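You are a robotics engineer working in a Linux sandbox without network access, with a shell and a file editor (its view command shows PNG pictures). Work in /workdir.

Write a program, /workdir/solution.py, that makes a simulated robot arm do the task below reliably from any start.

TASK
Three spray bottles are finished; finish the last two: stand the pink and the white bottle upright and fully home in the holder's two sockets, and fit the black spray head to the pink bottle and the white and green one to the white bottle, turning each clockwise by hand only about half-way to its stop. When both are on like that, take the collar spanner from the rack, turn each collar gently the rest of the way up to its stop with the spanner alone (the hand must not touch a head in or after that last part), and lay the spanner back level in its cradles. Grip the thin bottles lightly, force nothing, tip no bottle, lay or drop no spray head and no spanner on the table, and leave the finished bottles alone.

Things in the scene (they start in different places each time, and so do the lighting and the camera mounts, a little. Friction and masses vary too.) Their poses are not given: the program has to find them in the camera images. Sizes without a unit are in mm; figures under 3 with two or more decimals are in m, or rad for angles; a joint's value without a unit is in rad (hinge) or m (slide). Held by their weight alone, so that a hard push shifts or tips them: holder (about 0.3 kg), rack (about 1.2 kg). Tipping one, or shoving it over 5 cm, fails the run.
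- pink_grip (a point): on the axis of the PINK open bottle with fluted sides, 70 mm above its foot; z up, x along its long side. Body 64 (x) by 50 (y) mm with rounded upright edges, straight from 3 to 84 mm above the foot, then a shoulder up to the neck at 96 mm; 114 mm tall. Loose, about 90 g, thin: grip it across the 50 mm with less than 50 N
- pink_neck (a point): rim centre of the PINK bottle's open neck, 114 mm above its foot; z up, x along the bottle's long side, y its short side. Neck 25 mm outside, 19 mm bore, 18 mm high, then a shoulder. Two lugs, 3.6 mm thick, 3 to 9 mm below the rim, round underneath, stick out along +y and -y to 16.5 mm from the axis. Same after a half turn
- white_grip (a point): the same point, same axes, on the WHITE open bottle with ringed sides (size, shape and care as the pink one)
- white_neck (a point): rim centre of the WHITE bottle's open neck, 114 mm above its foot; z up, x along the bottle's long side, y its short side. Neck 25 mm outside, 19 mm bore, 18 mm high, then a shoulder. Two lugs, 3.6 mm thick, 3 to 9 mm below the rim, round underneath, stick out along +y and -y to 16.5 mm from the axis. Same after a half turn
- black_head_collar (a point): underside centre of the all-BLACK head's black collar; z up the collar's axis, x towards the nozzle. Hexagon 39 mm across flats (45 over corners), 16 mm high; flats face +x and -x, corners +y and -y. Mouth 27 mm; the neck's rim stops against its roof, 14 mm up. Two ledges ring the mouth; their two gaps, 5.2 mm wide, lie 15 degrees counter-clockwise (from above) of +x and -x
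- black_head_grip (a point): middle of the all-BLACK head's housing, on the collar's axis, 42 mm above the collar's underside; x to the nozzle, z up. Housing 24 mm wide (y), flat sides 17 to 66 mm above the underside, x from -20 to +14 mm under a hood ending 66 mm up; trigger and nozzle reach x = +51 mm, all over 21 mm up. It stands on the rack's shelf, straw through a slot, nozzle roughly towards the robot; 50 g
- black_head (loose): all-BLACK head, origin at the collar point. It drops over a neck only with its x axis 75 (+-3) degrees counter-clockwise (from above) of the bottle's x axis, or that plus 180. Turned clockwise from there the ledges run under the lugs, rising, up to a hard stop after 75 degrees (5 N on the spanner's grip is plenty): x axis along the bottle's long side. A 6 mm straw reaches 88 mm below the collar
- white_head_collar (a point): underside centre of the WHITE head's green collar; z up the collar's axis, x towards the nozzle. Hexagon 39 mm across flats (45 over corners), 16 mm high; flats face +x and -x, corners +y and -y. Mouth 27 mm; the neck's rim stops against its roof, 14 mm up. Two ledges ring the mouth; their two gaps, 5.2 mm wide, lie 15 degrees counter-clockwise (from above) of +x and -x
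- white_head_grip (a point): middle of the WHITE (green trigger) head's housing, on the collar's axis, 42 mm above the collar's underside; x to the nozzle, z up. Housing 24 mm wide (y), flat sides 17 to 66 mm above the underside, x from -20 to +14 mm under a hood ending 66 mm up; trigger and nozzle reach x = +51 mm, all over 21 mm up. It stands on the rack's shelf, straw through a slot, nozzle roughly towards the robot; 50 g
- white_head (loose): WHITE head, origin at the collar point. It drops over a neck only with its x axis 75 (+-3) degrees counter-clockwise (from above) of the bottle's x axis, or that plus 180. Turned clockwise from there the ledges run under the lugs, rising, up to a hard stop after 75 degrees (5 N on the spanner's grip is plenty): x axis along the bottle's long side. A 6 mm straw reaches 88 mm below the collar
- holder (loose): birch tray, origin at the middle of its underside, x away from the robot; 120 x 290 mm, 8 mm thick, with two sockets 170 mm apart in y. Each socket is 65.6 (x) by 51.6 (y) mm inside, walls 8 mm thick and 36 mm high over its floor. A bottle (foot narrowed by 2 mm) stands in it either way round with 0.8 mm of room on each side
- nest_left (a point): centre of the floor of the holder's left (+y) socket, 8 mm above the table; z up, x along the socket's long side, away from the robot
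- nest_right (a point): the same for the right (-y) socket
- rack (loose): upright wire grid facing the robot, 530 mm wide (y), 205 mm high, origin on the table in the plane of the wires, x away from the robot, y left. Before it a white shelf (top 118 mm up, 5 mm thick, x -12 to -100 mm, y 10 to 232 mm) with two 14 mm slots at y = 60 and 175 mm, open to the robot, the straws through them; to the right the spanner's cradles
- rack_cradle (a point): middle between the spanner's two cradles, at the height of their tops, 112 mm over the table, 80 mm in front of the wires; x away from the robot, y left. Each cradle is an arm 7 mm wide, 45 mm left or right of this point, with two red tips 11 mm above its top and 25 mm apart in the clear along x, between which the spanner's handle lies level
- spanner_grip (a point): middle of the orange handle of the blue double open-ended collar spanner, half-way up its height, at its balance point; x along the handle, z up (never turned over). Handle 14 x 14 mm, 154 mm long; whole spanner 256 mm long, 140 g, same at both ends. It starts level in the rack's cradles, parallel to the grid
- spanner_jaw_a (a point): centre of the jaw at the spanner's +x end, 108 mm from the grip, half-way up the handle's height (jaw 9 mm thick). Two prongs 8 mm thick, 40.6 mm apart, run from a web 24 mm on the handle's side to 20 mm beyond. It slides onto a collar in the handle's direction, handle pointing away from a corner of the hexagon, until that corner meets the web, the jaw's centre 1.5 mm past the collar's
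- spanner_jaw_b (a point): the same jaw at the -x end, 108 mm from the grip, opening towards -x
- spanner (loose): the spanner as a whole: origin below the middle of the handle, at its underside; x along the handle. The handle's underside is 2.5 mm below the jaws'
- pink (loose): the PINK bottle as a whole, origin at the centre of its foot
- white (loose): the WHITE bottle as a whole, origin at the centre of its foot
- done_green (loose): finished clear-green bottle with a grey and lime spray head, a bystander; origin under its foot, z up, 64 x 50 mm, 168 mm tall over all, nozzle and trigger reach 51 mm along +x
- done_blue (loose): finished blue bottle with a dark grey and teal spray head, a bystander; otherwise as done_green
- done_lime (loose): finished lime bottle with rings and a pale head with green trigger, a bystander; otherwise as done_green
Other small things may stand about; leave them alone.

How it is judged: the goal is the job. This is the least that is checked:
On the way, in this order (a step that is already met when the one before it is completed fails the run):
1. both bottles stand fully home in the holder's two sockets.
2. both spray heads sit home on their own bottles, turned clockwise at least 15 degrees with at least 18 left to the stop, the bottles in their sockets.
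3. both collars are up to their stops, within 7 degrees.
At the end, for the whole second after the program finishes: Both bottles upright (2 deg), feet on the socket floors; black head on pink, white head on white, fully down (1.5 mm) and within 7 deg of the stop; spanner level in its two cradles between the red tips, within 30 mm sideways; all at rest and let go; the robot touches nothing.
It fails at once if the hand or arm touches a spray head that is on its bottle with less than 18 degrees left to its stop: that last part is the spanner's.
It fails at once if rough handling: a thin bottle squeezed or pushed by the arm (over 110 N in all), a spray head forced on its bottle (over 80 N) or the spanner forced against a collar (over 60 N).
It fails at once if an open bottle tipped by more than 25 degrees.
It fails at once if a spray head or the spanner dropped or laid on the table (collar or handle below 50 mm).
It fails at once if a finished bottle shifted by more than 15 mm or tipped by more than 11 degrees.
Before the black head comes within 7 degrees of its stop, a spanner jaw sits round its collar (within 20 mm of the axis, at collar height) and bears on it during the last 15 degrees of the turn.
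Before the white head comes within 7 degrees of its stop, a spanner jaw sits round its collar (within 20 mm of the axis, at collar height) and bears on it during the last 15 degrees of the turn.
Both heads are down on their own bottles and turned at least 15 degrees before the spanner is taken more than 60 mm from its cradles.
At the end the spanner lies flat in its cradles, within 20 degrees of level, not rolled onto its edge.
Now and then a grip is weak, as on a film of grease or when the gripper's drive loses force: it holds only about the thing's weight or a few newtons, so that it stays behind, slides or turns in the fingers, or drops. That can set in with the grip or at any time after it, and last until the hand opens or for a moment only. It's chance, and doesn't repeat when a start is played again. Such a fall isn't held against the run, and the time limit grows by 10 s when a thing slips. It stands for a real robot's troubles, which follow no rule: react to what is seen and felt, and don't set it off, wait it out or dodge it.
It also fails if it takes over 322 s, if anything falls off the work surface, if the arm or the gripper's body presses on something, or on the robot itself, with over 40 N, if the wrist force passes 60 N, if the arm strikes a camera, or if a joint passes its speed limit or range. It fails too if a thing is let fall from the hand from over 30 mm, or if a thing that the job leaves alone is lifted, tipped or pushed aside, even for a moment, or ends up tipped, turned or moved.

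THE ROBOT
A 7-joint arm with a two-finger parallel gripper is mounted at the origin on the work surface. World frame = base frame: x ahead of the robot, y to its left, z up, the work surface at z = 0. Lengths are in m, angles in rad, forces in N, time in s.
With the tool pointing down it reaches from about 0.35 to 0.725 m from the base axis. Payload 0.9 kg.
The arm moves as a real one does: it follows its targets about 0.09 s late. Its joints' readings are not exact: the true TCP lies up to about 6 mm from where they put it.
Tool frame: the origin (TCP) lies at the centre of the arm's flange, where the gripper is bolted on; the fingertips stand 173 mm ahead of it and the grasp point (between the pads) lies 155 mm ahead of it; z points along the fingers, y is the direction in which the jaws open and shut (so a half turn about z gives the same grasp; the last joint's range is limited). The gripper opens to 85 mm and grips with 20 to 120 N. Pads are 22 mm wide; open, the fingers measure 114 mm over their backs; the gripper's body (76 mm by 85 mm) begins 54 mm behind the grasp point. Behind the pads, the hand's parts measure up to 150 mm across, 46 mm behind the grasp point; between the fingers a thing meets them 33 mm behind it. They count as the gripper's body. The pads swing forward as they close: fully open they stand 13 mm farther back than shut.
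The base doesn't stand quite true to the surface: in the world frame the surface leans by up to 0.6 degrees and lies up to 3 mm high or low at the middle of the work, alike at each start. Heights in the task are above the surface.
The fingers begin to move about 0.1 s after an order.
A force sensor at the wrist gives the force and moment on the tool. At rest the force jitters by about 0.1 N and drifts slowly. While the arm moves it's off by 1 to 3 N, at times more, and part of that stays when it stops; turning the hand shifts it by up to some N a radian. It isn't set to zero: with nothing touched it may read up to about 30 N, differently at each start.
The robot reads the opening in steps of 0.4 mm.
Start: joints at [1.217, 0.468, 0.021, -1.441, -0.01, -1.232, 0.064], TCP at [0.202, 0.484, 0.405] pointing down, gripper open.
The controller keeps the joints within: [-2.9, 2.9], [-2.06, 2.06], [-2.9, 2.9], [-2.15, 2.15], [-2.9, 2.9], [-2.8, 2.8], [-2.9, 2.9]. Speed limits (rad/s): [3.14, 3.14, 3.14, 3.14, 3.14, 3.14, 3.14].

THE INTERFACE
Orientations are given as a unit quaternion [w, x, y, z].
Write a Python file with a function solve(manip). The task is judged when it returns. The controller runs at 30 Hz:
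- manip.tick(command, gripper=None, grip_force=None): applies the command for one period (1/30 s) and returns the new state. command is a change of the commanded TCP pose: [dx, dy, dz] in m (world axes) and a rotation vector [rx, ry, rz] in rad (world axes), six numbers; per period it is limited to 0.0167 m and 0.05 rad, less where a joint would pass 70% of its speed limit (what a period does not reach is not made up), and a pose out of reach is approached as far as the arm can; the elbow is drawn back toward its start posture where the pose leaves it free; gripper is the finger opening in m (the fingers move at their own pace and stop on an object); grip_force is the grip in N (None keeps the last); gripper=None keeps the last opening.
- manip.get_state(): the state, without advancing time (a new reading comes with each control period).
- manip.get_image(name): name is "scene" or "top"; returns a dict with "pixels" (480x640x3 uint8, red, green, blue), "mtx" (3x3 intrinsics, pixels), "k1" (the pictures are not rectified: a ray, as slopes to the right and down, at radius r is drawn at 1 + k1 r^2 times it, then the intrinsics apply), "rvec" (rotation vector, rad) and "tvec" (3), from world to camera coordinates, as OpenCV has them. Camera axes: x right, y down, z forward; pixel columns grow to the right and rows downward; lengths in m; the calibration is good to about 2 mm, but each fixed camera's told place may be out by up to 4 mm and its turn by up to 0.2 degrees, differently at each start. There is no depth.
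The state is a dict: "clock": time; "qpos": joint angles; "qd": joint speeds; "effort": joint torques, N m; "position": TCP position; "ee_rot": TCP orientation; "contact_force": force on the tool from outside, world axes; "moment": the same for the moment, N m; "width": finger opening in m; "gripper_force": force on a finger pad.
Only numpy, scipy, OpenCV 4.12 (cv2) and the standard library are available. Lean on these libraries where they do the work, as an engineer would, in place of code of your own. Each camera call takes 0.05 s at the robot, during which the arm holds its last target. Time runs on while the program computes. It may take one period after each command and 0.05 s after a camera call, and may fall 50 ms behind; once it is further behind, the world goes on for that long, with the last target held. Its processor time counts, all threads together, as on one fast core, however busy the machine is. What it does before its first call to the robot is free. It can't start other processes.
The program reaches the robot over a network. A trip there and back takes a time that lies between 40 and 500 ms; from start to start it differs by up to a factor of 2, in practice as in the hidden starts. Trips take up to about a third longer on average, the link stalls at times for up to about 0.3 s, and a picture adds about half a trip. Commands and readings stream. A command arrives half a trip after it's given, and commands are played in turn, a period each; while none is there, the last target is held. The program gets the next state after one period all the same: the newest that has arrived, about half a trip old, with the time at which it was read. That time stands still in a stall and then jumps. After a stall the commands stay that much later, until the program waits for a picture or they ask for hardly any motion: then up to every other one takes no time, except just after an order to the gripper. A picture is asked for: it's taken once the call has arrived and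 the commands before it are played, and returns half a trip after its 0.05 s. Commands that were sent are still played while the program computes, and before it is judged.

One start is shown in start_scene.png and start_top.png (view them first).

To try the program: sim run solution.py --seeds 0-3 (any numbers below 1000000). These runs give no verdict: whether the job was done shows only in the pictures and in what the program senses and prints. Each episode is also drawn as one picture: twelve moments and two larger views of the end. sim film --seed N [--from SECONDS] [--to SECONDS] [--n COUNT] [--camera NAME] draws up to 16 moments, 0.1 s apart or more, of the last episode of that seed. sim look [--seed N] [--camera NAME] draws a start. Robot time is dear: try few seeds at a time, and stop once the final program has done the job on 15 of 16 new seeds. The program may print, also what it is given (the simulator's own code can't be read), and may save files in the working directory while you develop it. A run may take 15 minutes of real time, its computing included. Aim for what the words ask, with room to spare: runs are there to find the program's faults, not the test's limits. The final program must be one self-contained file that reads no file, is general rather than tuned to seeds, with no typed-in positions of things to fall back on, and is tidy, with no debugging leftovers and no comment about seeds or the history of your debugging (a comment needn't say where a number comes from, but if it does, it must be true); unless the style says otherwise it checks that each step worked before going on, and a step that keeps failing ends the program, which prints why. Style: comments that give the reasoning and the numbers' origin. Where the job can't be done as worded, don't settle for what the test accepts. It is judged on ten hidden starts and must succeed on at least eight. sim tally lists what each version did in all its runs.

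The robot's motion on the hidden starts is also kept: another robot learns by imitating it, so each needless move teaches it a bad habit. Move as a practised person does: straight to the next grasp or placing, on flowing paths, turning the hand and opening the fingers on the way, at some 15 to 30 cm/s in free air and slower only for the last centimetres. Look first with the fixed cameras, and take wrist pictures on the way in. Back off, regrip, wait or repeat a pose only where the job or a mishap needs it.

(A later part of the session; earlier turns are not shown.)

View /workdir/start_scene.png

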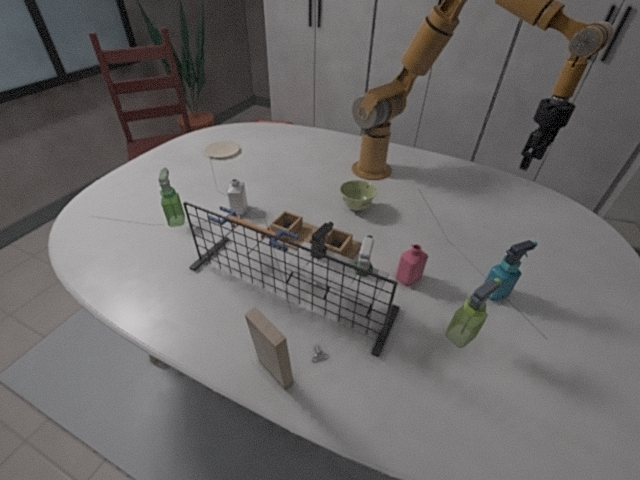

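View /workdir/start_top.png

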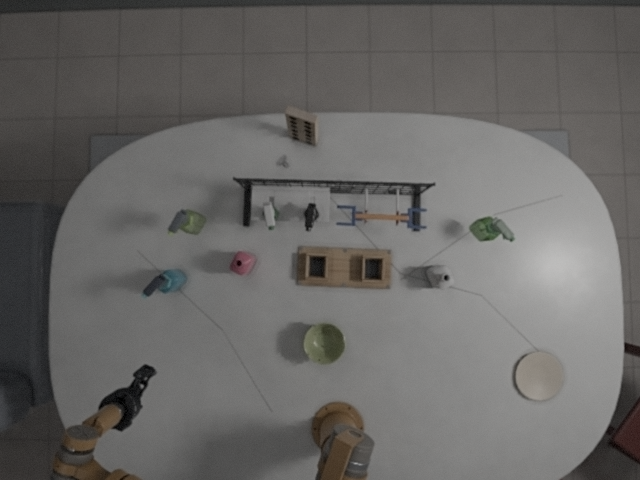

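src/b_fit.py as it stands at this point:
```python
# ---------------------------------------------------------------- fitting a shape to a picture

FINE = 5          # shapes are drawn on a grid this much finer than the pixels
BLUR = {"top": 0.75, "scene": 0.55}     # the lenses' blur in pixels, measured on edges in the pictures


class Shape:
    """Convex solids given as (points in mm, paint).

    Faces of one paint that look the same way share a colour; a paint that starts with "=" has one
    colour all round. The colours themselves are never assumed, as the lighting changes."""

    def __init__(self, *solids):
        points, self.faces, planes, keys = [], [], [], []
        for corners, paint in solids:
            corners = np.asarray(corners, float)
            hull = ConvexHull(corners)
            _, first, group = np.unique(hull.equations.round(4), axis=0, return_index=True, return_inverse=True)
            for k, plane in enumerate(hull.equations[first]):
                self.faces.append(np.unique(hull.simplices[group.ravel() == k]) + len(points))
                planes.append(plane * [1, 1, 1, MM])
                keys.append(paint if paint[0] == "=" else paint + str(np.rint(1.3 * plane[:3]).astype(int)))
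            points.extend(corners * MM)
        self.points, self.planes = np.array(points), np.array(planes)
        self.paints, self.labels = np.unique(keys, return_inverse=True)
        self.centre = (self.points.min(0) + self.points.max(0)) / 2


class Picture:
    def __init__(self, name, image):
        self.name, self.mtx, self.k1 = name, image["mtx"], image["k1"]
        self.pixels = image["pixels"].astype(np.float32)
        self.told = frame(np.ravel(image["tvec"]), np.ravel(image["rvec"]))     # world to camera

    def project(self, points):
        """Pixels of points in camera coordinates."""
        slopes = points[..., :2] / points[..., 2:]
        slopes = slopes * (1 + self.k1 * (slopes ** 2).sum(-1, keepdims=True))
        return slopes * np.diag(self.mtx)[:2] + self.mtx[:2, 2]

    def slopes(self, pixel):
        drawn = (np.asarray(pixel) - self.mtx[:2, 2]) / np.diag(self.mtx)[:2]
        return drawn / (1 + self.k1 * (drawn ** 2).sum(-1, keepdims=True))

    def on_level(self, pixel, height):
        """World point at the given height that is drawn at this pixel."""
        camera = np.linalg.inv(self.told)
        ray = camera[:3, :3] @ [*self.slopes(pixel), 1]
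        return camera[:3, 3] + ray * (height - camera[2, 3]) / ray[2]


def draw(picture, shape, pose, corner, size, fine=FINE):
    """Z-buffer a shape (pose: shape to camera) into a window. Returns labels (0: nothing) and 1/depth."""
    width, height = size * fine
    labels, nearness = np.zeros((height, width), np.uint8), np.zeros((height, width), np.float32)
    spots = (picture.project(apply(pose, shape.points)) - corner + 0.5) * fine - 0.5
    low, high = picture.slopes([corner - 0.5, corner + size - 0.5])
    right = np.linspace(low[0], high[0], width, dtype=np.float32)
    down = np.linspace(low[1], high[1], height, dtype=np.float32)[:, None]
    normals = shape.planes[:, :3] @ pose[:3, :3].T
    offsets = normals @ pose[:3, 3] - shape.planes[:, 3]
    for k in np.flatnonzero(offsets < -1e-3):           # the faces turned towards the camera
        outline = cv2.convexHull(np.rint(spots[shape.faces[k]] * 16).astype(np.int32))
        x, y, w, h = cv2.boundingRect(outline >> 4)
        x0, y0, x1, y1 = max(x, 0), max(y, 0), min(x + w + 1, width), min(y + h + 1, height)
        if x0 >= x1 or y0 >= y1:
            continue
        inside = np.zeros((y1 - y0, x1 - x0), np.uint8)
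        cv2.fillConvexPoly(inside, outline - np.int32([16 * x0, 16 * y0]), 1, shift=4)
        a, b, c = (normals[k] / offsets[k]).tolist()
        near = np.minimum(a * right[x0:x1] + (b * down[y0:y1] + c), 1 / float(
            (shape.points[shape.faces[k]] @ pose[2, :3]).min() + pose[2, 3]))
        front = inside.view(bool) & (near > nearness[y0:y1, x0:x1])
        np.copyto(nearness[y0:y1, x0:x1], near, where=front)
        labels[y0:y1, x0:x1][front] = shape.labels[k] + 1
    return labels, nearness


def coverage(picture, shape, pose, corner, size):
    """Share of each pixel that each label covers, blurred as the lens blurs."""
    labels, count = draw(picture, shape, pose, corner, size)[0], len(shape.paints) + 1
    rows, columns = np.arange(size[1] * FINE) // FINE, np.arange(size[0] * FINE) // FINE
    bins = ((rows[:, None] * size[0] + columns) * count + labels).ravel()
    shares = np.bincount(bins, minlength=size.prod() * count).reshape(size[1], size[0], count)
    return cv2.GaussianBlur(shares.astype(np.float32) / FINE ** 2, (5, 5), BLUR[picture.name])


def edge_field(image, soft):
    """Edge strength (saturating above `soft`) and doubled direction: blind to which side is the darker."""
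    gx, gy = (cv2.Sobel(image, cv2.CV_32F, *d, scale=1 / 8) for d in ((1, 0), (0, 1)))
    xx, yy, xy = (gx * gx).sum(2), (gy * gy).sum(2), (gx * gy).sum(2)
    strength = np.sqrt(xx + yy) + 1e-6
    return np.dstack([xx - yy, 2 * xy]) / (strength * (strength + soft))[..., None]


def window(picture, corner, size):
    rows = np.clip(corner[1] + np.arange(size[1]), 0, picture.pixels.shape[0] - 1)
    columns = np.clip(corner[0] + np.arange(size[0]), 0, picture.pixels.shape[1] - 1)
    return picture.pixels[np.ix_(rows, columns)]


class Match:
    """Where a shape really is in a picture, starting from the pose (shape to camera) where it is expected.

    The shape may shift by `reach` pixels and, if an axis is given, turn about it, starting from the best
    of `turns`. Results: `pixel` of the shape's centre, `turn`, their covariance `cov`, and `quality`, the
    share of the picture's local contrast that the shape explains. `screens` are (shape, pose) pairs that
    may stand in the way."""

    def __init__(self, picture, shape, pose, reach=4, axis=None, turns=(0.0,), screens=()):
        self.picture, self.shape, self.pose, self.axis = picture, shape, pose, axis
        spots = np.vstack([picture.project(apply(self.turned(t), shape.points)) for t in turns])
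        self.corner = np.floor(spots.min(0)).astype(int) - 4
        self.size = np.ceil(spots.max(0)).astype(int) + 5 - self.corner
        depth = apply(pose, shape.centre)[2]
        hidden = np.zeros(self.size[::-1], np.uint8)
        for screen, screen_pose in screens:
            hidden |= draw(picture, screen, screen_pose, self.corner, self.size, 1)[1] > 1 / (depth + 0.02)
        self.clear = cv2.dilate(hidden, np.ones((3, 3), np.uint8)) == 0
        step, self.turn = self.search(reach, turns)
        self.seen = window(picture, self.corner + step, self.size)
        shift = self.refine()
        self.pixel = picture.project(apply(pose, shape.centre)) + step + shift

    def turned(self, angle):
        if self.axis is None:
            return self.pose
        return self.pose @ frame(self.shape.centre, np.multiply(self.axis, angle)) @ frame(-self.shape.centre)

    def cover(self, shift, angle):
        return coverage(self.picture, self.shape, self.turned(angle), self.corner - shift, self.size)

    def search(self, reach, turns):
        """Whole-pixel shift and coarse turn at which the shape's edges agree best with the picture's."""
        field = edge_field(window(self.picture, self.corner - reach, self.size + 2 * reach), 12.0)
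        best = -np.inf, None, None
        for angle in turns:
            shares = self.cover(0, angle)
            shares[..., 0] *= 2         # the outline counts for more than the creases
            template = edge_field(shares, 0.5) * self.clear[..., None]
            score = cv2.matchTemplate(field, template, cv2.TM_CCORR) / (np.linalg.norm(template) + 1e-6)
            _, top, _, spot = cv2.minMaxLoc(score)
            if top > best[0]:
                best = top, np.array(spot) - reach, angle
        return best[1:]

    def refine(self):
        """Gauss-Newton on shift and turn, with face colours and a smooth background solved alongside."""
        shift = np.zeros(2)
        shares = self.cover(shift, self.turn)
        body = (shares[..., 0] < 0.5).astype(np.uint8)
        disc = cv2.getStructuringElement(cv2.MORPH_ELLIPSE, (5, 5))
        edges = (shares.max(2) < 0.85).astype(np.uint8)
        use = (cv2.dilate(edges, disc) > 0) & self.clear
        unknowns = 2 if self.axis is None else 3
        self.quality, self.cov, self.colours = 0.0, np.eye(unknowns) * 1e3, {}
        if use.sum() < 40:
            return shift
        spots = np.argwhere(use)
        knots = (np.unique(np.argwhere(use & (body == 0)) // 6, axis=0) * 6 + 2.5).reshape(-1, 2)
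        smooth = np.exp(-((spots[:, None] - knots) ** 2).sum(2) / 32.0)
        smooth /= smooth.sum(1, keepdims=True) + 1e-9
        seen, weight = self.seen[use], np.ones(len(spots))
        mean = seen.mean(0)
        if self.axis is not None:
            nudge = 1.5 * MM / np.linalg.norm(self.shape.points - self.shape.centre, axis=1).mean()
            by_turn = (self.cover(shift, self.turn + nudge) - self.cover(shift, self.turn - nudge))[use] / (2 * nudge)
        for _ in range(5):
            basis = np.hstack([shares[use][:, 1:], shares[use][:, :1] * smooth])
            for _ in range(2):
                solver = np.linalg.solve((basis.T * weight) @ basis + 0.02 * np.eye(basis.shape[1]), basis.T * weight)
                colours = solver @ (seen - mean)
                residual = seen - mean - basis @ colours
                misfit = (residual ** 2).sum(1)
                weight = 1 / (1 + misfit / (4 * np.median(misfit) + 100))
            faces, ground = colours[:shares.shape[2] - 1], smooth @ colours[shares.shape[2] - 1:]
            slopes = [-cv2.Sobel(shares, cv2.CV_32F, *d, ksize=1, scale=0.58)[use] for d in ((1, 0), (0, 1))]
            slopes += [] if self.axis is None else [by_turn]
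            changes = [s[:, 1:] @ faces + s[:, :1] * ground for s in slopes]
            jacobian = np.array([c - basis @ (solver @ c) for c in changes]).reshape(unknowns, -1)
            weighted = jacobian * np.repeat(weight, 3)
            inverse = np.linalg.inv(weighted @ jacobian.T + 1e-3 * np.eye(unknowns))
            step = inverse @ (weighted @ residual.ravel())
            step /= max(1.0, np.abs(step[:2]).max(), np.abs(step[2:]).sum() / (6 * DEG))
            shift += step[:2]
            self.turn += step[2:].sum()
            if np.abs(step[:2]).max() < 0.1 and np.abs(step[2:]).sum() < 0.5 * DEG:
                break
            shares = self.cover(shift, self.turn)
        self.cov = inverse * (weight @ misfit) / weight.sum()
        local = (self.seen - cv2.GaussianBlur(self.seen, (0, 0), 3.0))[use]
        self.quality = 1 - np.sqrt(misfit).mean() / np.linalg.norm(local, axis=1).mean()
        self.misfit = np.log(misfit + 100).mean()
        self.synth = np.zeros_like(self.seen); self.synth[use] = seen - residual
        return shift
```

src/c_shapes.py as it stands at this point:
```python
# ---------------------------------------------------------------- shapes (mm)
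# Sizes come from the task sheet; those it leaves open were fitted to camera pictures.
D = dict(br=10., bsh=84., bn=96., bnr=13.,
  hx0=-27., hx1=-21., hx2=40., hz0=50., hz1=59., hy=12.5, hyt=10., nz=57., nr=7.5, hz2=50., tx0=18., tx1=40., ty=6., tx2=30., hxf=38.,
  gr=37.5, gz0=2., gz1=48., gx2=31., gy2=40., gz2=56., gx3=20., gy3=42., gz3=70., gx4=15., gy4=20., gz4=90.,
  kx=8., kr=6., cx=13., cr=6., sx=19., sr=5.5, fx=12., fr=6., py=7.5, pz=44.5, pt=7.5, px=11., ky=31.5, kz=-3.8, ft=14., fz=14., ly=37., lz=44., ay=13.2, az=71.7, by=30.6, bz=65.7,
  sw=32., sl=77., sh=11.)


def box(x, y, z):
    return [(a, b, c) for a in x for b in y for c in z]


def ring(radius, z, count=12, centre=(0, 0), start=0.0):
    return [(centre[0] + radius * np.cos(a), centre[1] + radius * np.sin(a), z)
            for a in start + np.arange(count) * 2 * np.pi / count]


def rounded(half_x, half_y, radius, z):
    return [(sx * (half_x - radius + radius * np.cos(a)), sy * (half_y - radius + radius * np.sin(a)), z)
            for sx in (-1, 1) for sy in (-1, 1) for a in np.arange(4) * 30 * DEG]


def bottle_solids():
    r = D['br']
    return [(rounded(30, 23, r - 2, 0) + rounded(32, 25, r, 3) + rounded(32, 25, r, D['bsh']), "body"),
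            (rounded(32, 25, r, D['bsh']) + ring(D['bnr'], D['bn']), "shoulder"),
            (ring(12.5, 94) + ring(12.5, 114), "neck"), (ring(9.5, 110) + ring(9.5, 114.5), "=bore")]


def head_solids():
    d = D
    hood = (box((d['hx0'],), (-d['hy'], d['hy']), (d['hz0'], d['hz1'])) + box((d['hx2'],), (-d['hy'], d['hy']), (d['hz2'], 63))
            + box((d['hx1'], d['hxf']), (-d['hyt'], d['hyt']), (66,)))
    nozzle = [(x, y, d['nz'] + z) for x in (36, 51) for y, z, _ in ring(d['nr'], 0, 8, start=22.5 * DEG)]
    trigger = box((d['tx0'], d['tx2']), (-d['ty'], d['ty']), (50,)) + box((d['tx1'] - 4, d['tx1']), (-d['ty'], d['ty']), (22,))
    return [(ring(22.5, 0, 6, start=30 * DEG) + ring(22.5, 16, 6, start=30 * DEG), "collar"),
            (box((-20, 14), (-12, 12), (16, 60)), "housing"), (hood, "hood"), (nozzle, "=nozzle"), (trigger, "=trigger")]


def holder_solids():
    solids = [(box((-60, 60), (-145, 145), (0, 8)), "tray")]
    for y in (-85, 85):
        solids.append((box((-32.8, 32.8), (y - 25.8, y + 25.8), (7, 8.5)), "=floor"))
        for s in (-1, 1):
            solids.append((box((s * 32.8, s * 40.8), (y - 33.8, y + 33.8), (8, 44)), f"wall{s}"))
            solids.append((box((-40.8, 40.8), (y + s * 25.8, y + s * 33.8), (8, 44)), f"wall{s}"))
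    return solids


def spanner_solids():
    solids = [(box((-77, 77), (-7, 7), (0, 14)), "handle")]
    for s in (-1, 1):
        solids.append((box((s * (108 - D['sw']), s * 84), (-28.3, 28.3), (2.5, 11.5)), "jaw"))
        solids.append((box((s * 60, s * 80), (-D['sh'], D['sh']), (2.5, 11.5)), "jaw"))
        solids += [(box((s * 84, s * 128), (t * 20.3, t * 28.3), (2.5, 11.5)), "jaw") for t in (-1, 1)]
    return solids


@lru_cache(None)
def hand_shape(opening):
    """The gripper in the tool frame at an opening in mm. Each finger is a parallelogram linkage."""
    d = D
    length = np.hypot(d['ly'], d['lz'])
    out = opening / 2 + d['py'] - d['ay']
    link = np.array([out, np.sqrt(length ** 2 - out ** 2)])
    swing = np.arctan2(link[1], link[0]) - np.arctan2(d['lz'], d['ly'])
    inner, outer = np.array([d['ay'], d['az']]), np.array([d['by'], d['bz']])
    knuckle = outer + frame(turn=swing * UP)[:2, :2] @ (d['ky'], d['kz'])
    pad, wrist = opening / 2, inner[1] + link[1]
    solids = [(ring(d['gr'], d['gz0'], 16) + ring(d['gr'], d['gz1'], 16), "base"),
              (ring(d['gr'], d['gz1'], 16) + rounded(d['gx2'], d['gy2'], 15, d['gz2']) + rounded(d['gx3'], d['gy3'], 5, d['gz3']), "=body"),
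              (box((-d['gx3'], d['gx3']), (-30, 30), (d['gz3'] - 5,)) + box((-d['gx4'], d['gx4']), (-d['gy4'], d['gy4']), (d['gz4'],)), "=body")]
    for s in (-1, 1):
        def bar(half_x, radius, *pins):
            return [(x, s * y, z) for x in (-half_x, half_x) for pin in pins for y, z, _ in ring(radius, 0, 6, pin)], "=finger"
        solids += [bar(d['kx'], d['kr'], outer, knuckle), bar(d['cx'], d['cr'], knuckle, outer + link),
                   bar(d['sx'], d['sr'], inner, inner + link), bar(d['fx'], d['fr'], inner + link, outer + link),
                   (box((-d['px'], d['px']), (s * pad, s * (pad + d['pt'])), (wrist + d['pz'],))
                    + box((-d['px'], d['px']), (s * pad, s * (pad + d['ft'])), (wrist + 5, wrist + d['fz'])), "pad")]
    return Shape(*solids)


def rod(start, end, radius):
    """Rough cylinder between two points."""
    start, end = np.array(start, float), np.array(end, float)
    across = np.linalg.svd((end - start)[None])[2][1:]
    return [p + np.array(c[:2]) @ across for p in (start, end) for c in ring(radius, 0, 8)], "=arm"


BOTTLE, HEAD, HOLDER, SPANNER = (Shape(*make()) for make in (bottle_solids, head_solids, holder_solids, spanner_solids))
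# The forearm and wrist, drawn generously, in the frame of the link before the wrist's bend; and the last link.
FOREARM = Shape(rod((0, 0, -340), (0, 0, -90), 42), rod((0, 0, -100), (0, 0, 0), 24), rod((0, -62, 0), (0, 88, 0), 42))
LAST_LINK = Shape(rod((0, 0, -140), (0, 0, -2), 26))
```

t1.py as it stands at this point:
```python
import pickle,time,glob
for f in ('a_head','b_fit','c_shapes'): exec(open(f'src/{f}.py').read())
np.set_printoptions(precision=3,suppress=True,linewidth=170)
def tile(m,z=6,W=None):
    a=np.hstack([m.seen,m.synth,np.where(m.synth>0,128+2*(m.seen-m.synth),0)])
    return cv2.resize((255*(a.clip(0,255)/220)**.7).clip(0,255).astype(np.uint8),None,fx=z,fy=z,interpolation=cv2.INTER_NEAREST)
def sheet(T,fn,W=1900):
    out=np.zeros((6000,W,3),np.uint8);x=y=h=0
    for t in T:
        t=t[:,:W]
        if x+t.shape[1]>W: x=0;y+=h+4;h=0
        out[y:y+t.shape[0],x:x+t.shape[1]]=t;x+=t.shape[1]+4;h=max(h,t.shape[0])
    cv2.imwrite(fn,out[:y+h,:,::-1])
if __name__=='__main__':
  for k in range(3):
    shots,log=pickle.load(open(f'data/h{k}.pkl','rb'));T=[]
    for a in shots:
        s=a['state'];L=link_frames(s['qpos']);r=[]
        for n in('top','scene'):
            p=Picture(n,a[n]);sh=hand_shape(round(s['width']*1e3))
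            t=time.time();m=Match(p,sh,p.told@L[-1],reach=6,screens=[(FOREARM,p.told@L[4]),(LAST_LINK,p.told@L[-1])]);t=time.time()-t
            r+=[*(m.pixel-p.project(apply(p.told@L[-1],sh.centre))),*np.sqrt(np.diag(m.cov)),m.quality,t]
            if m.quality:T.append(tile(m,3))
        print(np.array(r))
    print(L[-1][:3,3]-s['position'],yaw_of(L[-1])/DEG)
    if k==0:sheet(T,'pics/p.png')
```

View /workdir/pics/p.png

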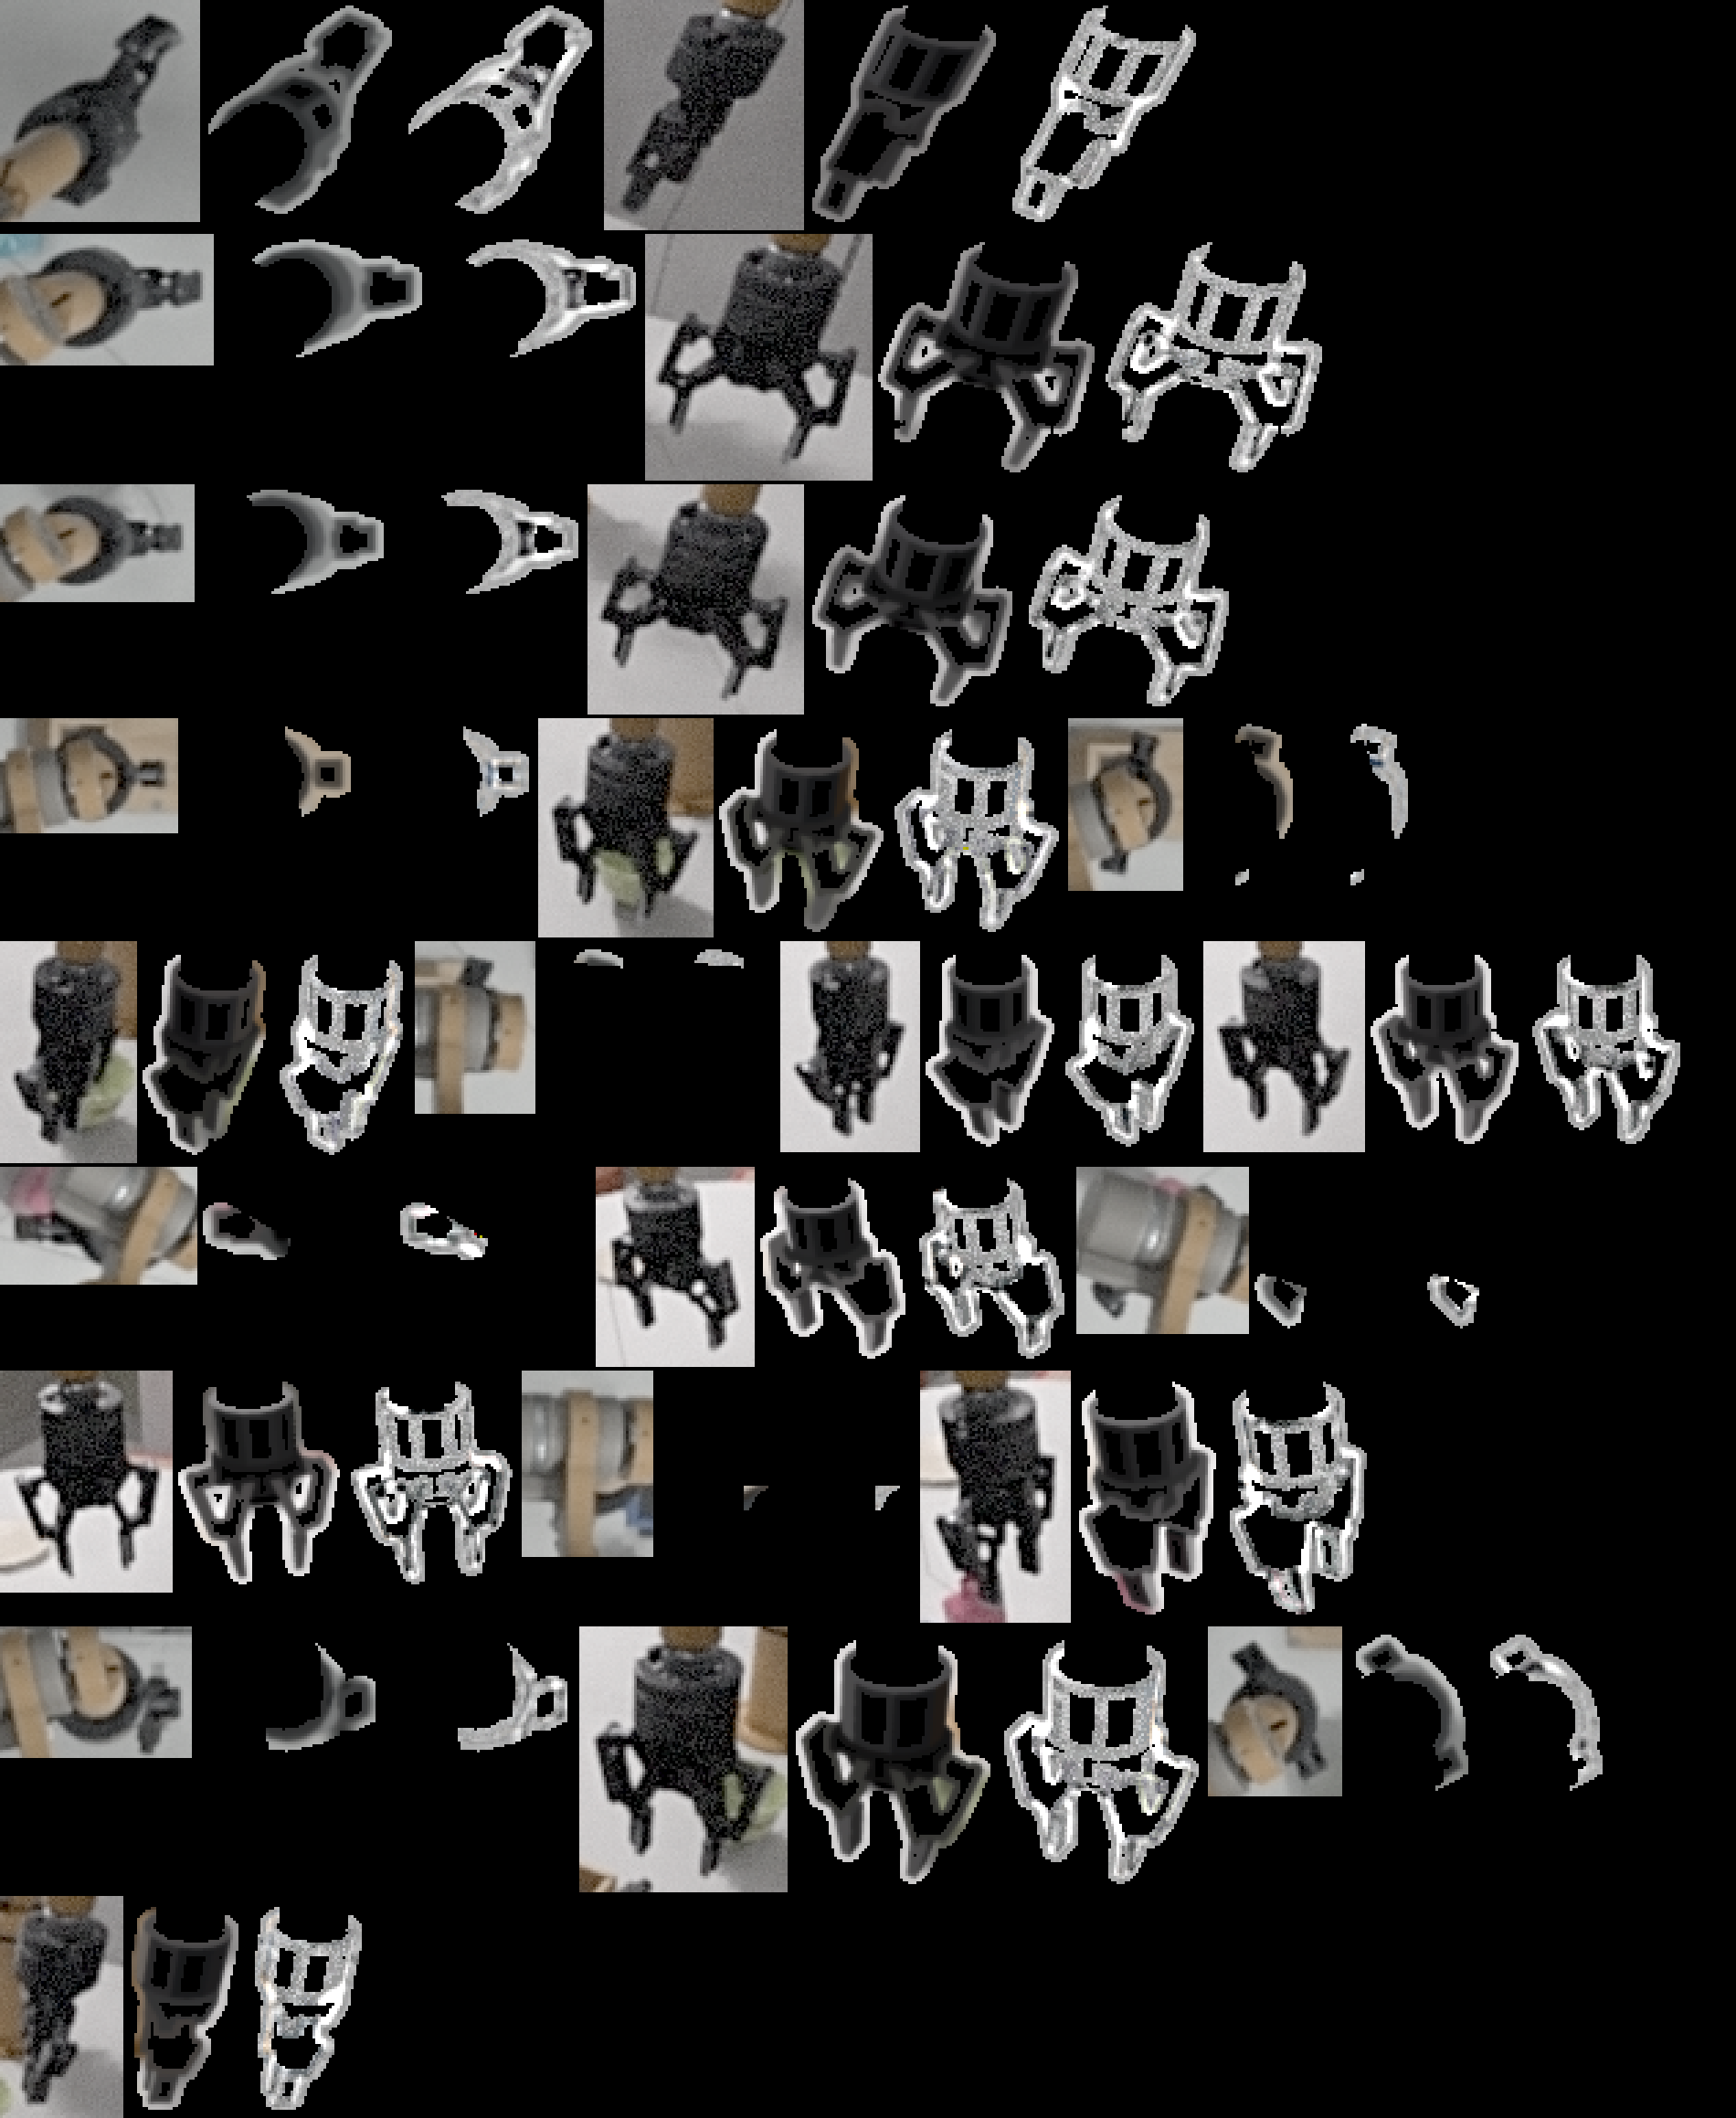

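```bash
cd /workdir; python3 - <<'E'
s=open('src/b_fit.py').read()
s=s.replace('''BLUR = {"top": 0.75, "scene": 0.55}     # the lenses' blur in pixels, measured on edges in the pictures''',
'''# Each camera's blur (pixels) and the share of it that its sharpening takes back, fitted to pictures.
LENS = {"top": [0.8, 0.2], "scene": [0.6, 0.2]}''')
s=s.replace('''    return cv2.GaussianBlur(shares.astype(np.float32) / FINE ** 2, (5, 5), BLUR[picture.name])''',
'''    blur, sharpening = LENS[picture.name]
    shares = cv2.GaussianBlur(shares.astype(np.float32) / FINE ** 2, (7, 7), blur)
    return shares + sharpening * (shares - cv2.GaussianBlur(shares, (7, 7), 1.2))''')
open('src/b_fit.py','w').write(s)
s=open('src/c_shapes.py').read()
s=s.replace("D = dict(","import json,os\nD = dict(").replace("sw=32., sl=77., sh=11.)","sw=32., sl=77., sh=11., gr0=37.5, oy=0., oz=0., ky2=0., fy=0.,fz2=0.)\nif os.path.exists('dims.json'):\n    _j=json.load(open('dims.json')); D.update(_j['D']); LENS.update(_j['L'])")
s=s.replace("(ring(d['gr'], d['gz0'], 16) + ring","(ring(d['gr0'], d['gz0'], 16) + ring")
s=s.replace("bar(d['cx'], d['cr'], knuckle, outer + link)","bar(d['cx'], d['cr'], knuckle + (d['ky2'], d['oz']), outer + link + (d['oy'], 0))")
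s=s.replace("inner + link, outer + link)","inner + link + (0, d['fz2']), outer + link + (0, d['fy']))")
open('src/c_shapes.py','w').write(s)
E
cat > shapefit.py <<'E'
exec(open('t1.py').read().split("if __name__")[0])
from multiprocessing import Pool
def getp(k): return LENS[k[0]][k[1]] if isinstance(k,tuple) else D[k]
def setp(k,v):
    if isinstance(k,tuple): LENS[k[0]][k[1]]=float(v)
    else: D[k]=float(v)
    hand_shape.cache_clear()
def one(i):
    v=VIEWS[i]; p=v['p']
    m=Match(p,v['mk'](),v['pose'],reach=v.get('reach',4),axis=v.get('axis'),turns=v.get('turns',(0,)),screens=v.get('screens',()))
    if m.quality==0: return None
    tot=m.pixel-p.project(apply(m.pose,m.shape.centre)); shift=tot-np.rint(tot)
    seen=window(p,m.corner+np.rint(tot).astype(int),m.size)
    sh=m.cover(shift,m.turn); pose=m.turned(m.turn)
    use=(cv2.dilate((sh[...,0]<.5).astype(np.uint8),cv2.getStructuringElement(cv2.MORPH_ELLIPSE,(7,7)))>0)&m.clear
    spots=np.argwhere(use);knots=np.unique(np.argwhere(use&(sh[...,0]>.5))//6,axis=0)*6+2.5
    sm=np.exp(-((spots[:,None]-knots)**2).sum(2)/32.);sm/=sm.sum(1,keepdims=True)+1e-9
    y=seen[use];y=y-y.mean(0);w=np.ones(len(y))
    B=np.hstack([sh[use][:,1:],sh[use][:,:1]*sm]);K=sh.shape[2]-1
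    for _ in range(3):
        S=np.linalg.solve((B.T*w)@B+.02*np.eye(B.shape[1]),B.T*w);c=S@y;r=y-B@c;mf=(r**2).sum(1);w=1/(1+mf/1500)
    cols=dict(zip(m.shape.paints,c[:K]));g=sm@c[K:]
    def syn(shape,pose=pose,shift=shift):
        s=coverage(p,shape,pose,m.corner-shift,m.size)[use]
        def col(k):
            if k in cols: return cols[k]
            return np.mean([cols[j] for j in cols if j.split('[')[0]==k.split('[')[0]],0)
        return s[:,1:]@np.array([col(k) for k in shape.paints])+s[:,:1]*g
    J=[]
    for k in KEYS:
        x=getp(k);h=.08 if isinstance(k,tuple) else .8
        setp(k,x+h);a=syn(v['mk']());setp(k,x-h);b=syn(v['mk']());setp(k,x);J.append((a-b)/2/h)
    for e in np.eye(2): J.append((syn(m.shape,shift=shift+.4*e)-syn(m.shape,shift=shift-.4*e))/.8)
    if m.axis is not None: J.append((syn(m.shape,m.turned(m.turn+.03))-syn(m.shape,m.turned(m.turn-.03)))/.06)
    J=np.array([(j-B@(S@j)).ravel() for j in J]);W=np.repeat(w,3)
    H=(J*W)@J.T;b=(J*W)@r.ravel();n=len(KEYS)
    A=H[:n,n:]@np.linalg.inv(H[n:,n:]+1e-3*np.eye(len(b)-n))
    return H[:n,:n]-A@H[n:,:n],b[:n]-A@b[n:],np.log(1+mf/1500).sum(),len(mf),m.quality
def fit(views,keys,iters=8,prior=3e3):
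    global VIEWS,KEYS
    VIEWS,KEYS=views,keys;x0=np.array([getp(k) for k in keys])
    for it in range(iters):
        with Pool(4) as P: R=[r for r in P.map(one,range(len(views))) if r]
        H=sum(r[0] for r in R);b=sum(r[1] for r in R);x=np.array([getp(k) for k in keys])
        d=np.linalg.solve(H+prior*np.eye(len(keys)),b-prior*(x-x0)*.2)
        lim=np.array([.1 if isinstance(k,tuple) else 2 for k in keys])
        for k,v in zip(keys,x+np.clip(d,-lim,lim)): setp(k,max(v,1.5) if k in('kr','cr','sr','fr','pt','kx','cx','fx','ty') else v)
        print(it,sum(r[2] for r in R)/sum(r[3] for r in R),np.mean([r[4] for r in R]),flush=True)
    print({k:round(getp(k),2) for k in keys})
    json.dump({'D':D,'L':LENS},open('dims.json','w'))
E
cat > f1.py <<'E'
exec(open('shapefit.py').read())
V=[]
for k in range(3):
    shots,log=pickle.load(open(f'data/h{k}.pkl','rb'))
    for i,a in enumerate(shots):
        s=a['state'];L=link_frames(s['qpos'])
        for n in('top','scene'):
            if n=='top' and i not in(0,1,3,4,7,11):continue
            p=Picture(n,a[n]);w=round(s['width']*1e3)
            V.append(dict(p=p,mk=lambda w=w:hand_shape(w),pose=p.told@L[-1],reach=5,screens=[(FOREARM,p.told@L[4]),(LAST_LINK,p.told@L[-1])]))
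fit(V,'gr gr0 gz0 gz1 gx2 gy2 gz2 gx3 gy3 gz3 gx4 gy4 gz4 kx kr cx cr sx sr fx fr py pt px ky kz ft fz ly lz ay az by bz oy oz ky2 fy fz2'.split()+[('top',0),('top',1),('scene',0),('scene',1)],9,2e4)
E
export OMP_NUM_THREADS=1 OPENBLAS_NUM_THREADS=1; time python3 f1.py; python3 t1.py
```

View /workdir/pics/p.png

```text
0 0.35281809872407144 0.30895553732101777
1 0.2961100964153854 0.4101506652634672
2 0.25172790773922477 0.4859272291730362
3 0.23071176041313413 0.5221933419580593
4 0.22086626468028026 0.5421609329330783
5 0.21639876391620746 0.5534593542144624
6 0.21418523995280098 0.5525046653371076
7 0.21233715385349655 0.5561330188070939
8 0.21288287743148201 0.5530872320425647
{'gr': 35.98, 'gr0': 36.54, 'gz0': -0.98, 'gz1': 44.94, 'gx2': 23.78, 'gy2': 34.74, 'gz2': 55.21, 'gx3': 13.06, 'gy3': 38.3, 'gz3': 70.98, 'gx4': 14.45, 'gy4': 19.48, 'gz4': 93.97, 'kx': 4.5, 'kr': 3.52, 'cx': 11.87, 'cr': 4.67, 'sx': 13.64, 'sr': 4.67, 'fx': 8.59, 'fr': 3.54, 'py': 7.56, 'pt': 7.3, 'px': 7.78, 'ky': 31.5, 'kz': -3.49, 'ft': 13.28, 'fz': 15.31, 'ly': 36.34, 'lz': 42.89, 'ay': 13.41, 'az': 70.77, 'by': 30.2, 'bz': 66.08, 'oy': 1.63, 'oz': -1.69, 'ky2': 0.4, 'fy': -0.22, 'fz2': 1.64, ('top', 0): 0.97, ('top', 1): 0.63, ('scene', 0): 0.89, ('scene', 1): 0.52}
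[-2.043  1.144  0.038  0.033  0.506  0.03   1.114 -2.346  0.044  0.056  0.348  0.052]
[-2.099  0.255  0.038  0.027  0.612  0.02   1.045 -0.856  0.014  0.017  0.585  0.063]
[-1.603  0.304  0.047  0.026  0.58   0.018  1.264 -0.633  0.018  0.021  0.541  0.047]
[-1.477  0.097  0.041  0.031  0.699  0.012  0.517 -0.442  0.014  0.022  0.571  0.049]
[-1.426  0.102  0.033  0.046  0.722  0.012  0.818 -0.632  0.027  0.037  0.408  0.04 ]
[-0.905 -0.31   0.047  0.046  0.852  0.012 -0.093 -0.508  0.02   0.027  0.545  0.035]
[-4.    -2.    31.623 31.623  0.     0.008 -0.129 -0.396  0.013  0.02   0.65   0.045]
[-1.071 -0.261  0.066  0.045  0.58   0.013 -0.867 -0.611  0.015  0.023  0.623  0.04 ]
[-1.593  0.219  0.05   0.06   0.63   0.018 -0.254 -0.296  0.013  0.018  0.59   0.042]
[-3.    -6.    31.623 31.623  0.     0.009 -0.09  -0.943  0.021  0.03   0.513  0.023]
[-2.393 -0.243  0.049  0.069  0.592  0.02   1.004 -0.778  0.014  0.022  0.565  0.064]
[-1.684  0.384  0.023  0.027  0.76   0.02   0.736 -1.172  0.038  0.056  0.29   0.025]
[-0.  0. -0.] -60.020604939378735
[-0.534  2.902  0.032  0.027  0.548  0.036  1.046 -1.277  0.04   0.05   0.392  0.031]
[-1.234  1.325  0.034  0.029  0.587  0.017  1.318 -0.551  0.018  0.022  0.572  0.076]
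[-0.902  1.167  0.053  0.034  0.571  0.016  1.779 -0.195  0.018  0.021  0.592  0.042]
[-0.537  0.723  0.049  0.041  0.616  0.013  0.804 -0.029  0.017  0.025  0.56   0.035]
[-0.695  0.49   0.063  0.059  0.501  0.017  1.02  -0.049  0.026  0.037  0.447  0.015]
[0.141 0.103 0.111 0.088 0.535 0.012 0.073 0.022 0.019 0.026 0.559 0.015]
[-2.    -2.    31.623 31.623  0.     0.008  0.049  0.161  0.014  0.024  0.643  0.031]
[ 0.185 -0.392  0.08   0.061  0.601  0.022 -0.949 -0.01   0.017  0.025  0.622  0.016]
[-0.224  0.483  0.062  0.08   0.741  0.017 -0.217 -0.046  0.014  0.02   0.572  0.033]
[-4.     0.    31.623 31.623  0.     0.008  0.012 -0.517  0.021  0.028  0.504  0.041]
[-1.635  0.385  0.034  0.038  0.638  0.018  1.24  -0.584  0.016  0.029  0.532  0.061]
[-0.756  1.264  0.026  0.026  0.75   0.02   0.929 -0.488  0.03   0.058  0.397  0.029]
[-0.  0. -0.] -60.01774082044323
[-1.354  1.425  0.033  0.033  0.538  0.031  1.438 -3.142  0.038  0.051  0.402  0.034]
[-1.81   0.934  0.039  0.027  0.609  0.016  1.754 -1.916  0.019  0.024  0.53   0.045]
[-1.262  0.901  0.048  0.024  0.626  0.013  1.947 -1.754  0.016  0.021  0.596  0.04 ]
[-1.312  0.842  0.064  0.048  0.537  0.015  1.154 -1.185  0.015  0.024  0.588  0.033]
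[-0.966  1.011  0.043  0.042  0.636  0.009  1.416 -1.291  0.025  0.035  0.443  0.023]
[-0.536  0.471  0.049  0.06   0.853  0.015  0.761 -0.979  0.018  0.024  0.588  0.023]
[-2.     0.    31.623 31.623  0.     0.007  0.659 -1.063  0.013  0.019  0.682  0.029]
[-0.709  0.218  0.093  0.047  0.504  0.013 -0.052 -0.772  0.015  0.022  0.673  0.024]
[-0.96   1.44   0.083  0.079  0.71   0.013  0.312 -1.021  0.013  0.017  0.619  0.032]
[-1.079  0.781  0.47   0.325  0.878  0.023  0.817 -1.241  0.018  0.026  0.56   0.03 ]
[-1.779  0.698  0.04   0.038  0.645  0.014  1.777 -1.931  0.014  0.024  0.587  0.043]
[-1.474  0.995  0.028  0.034  0.736  0.015  1.304 -2.218  0.044  0.071  0.318  0.021]
[-0.  0. -0.] -60.03501545889445

real	2m6.748s
user	7m9.252s
sys	0m3.894s
```

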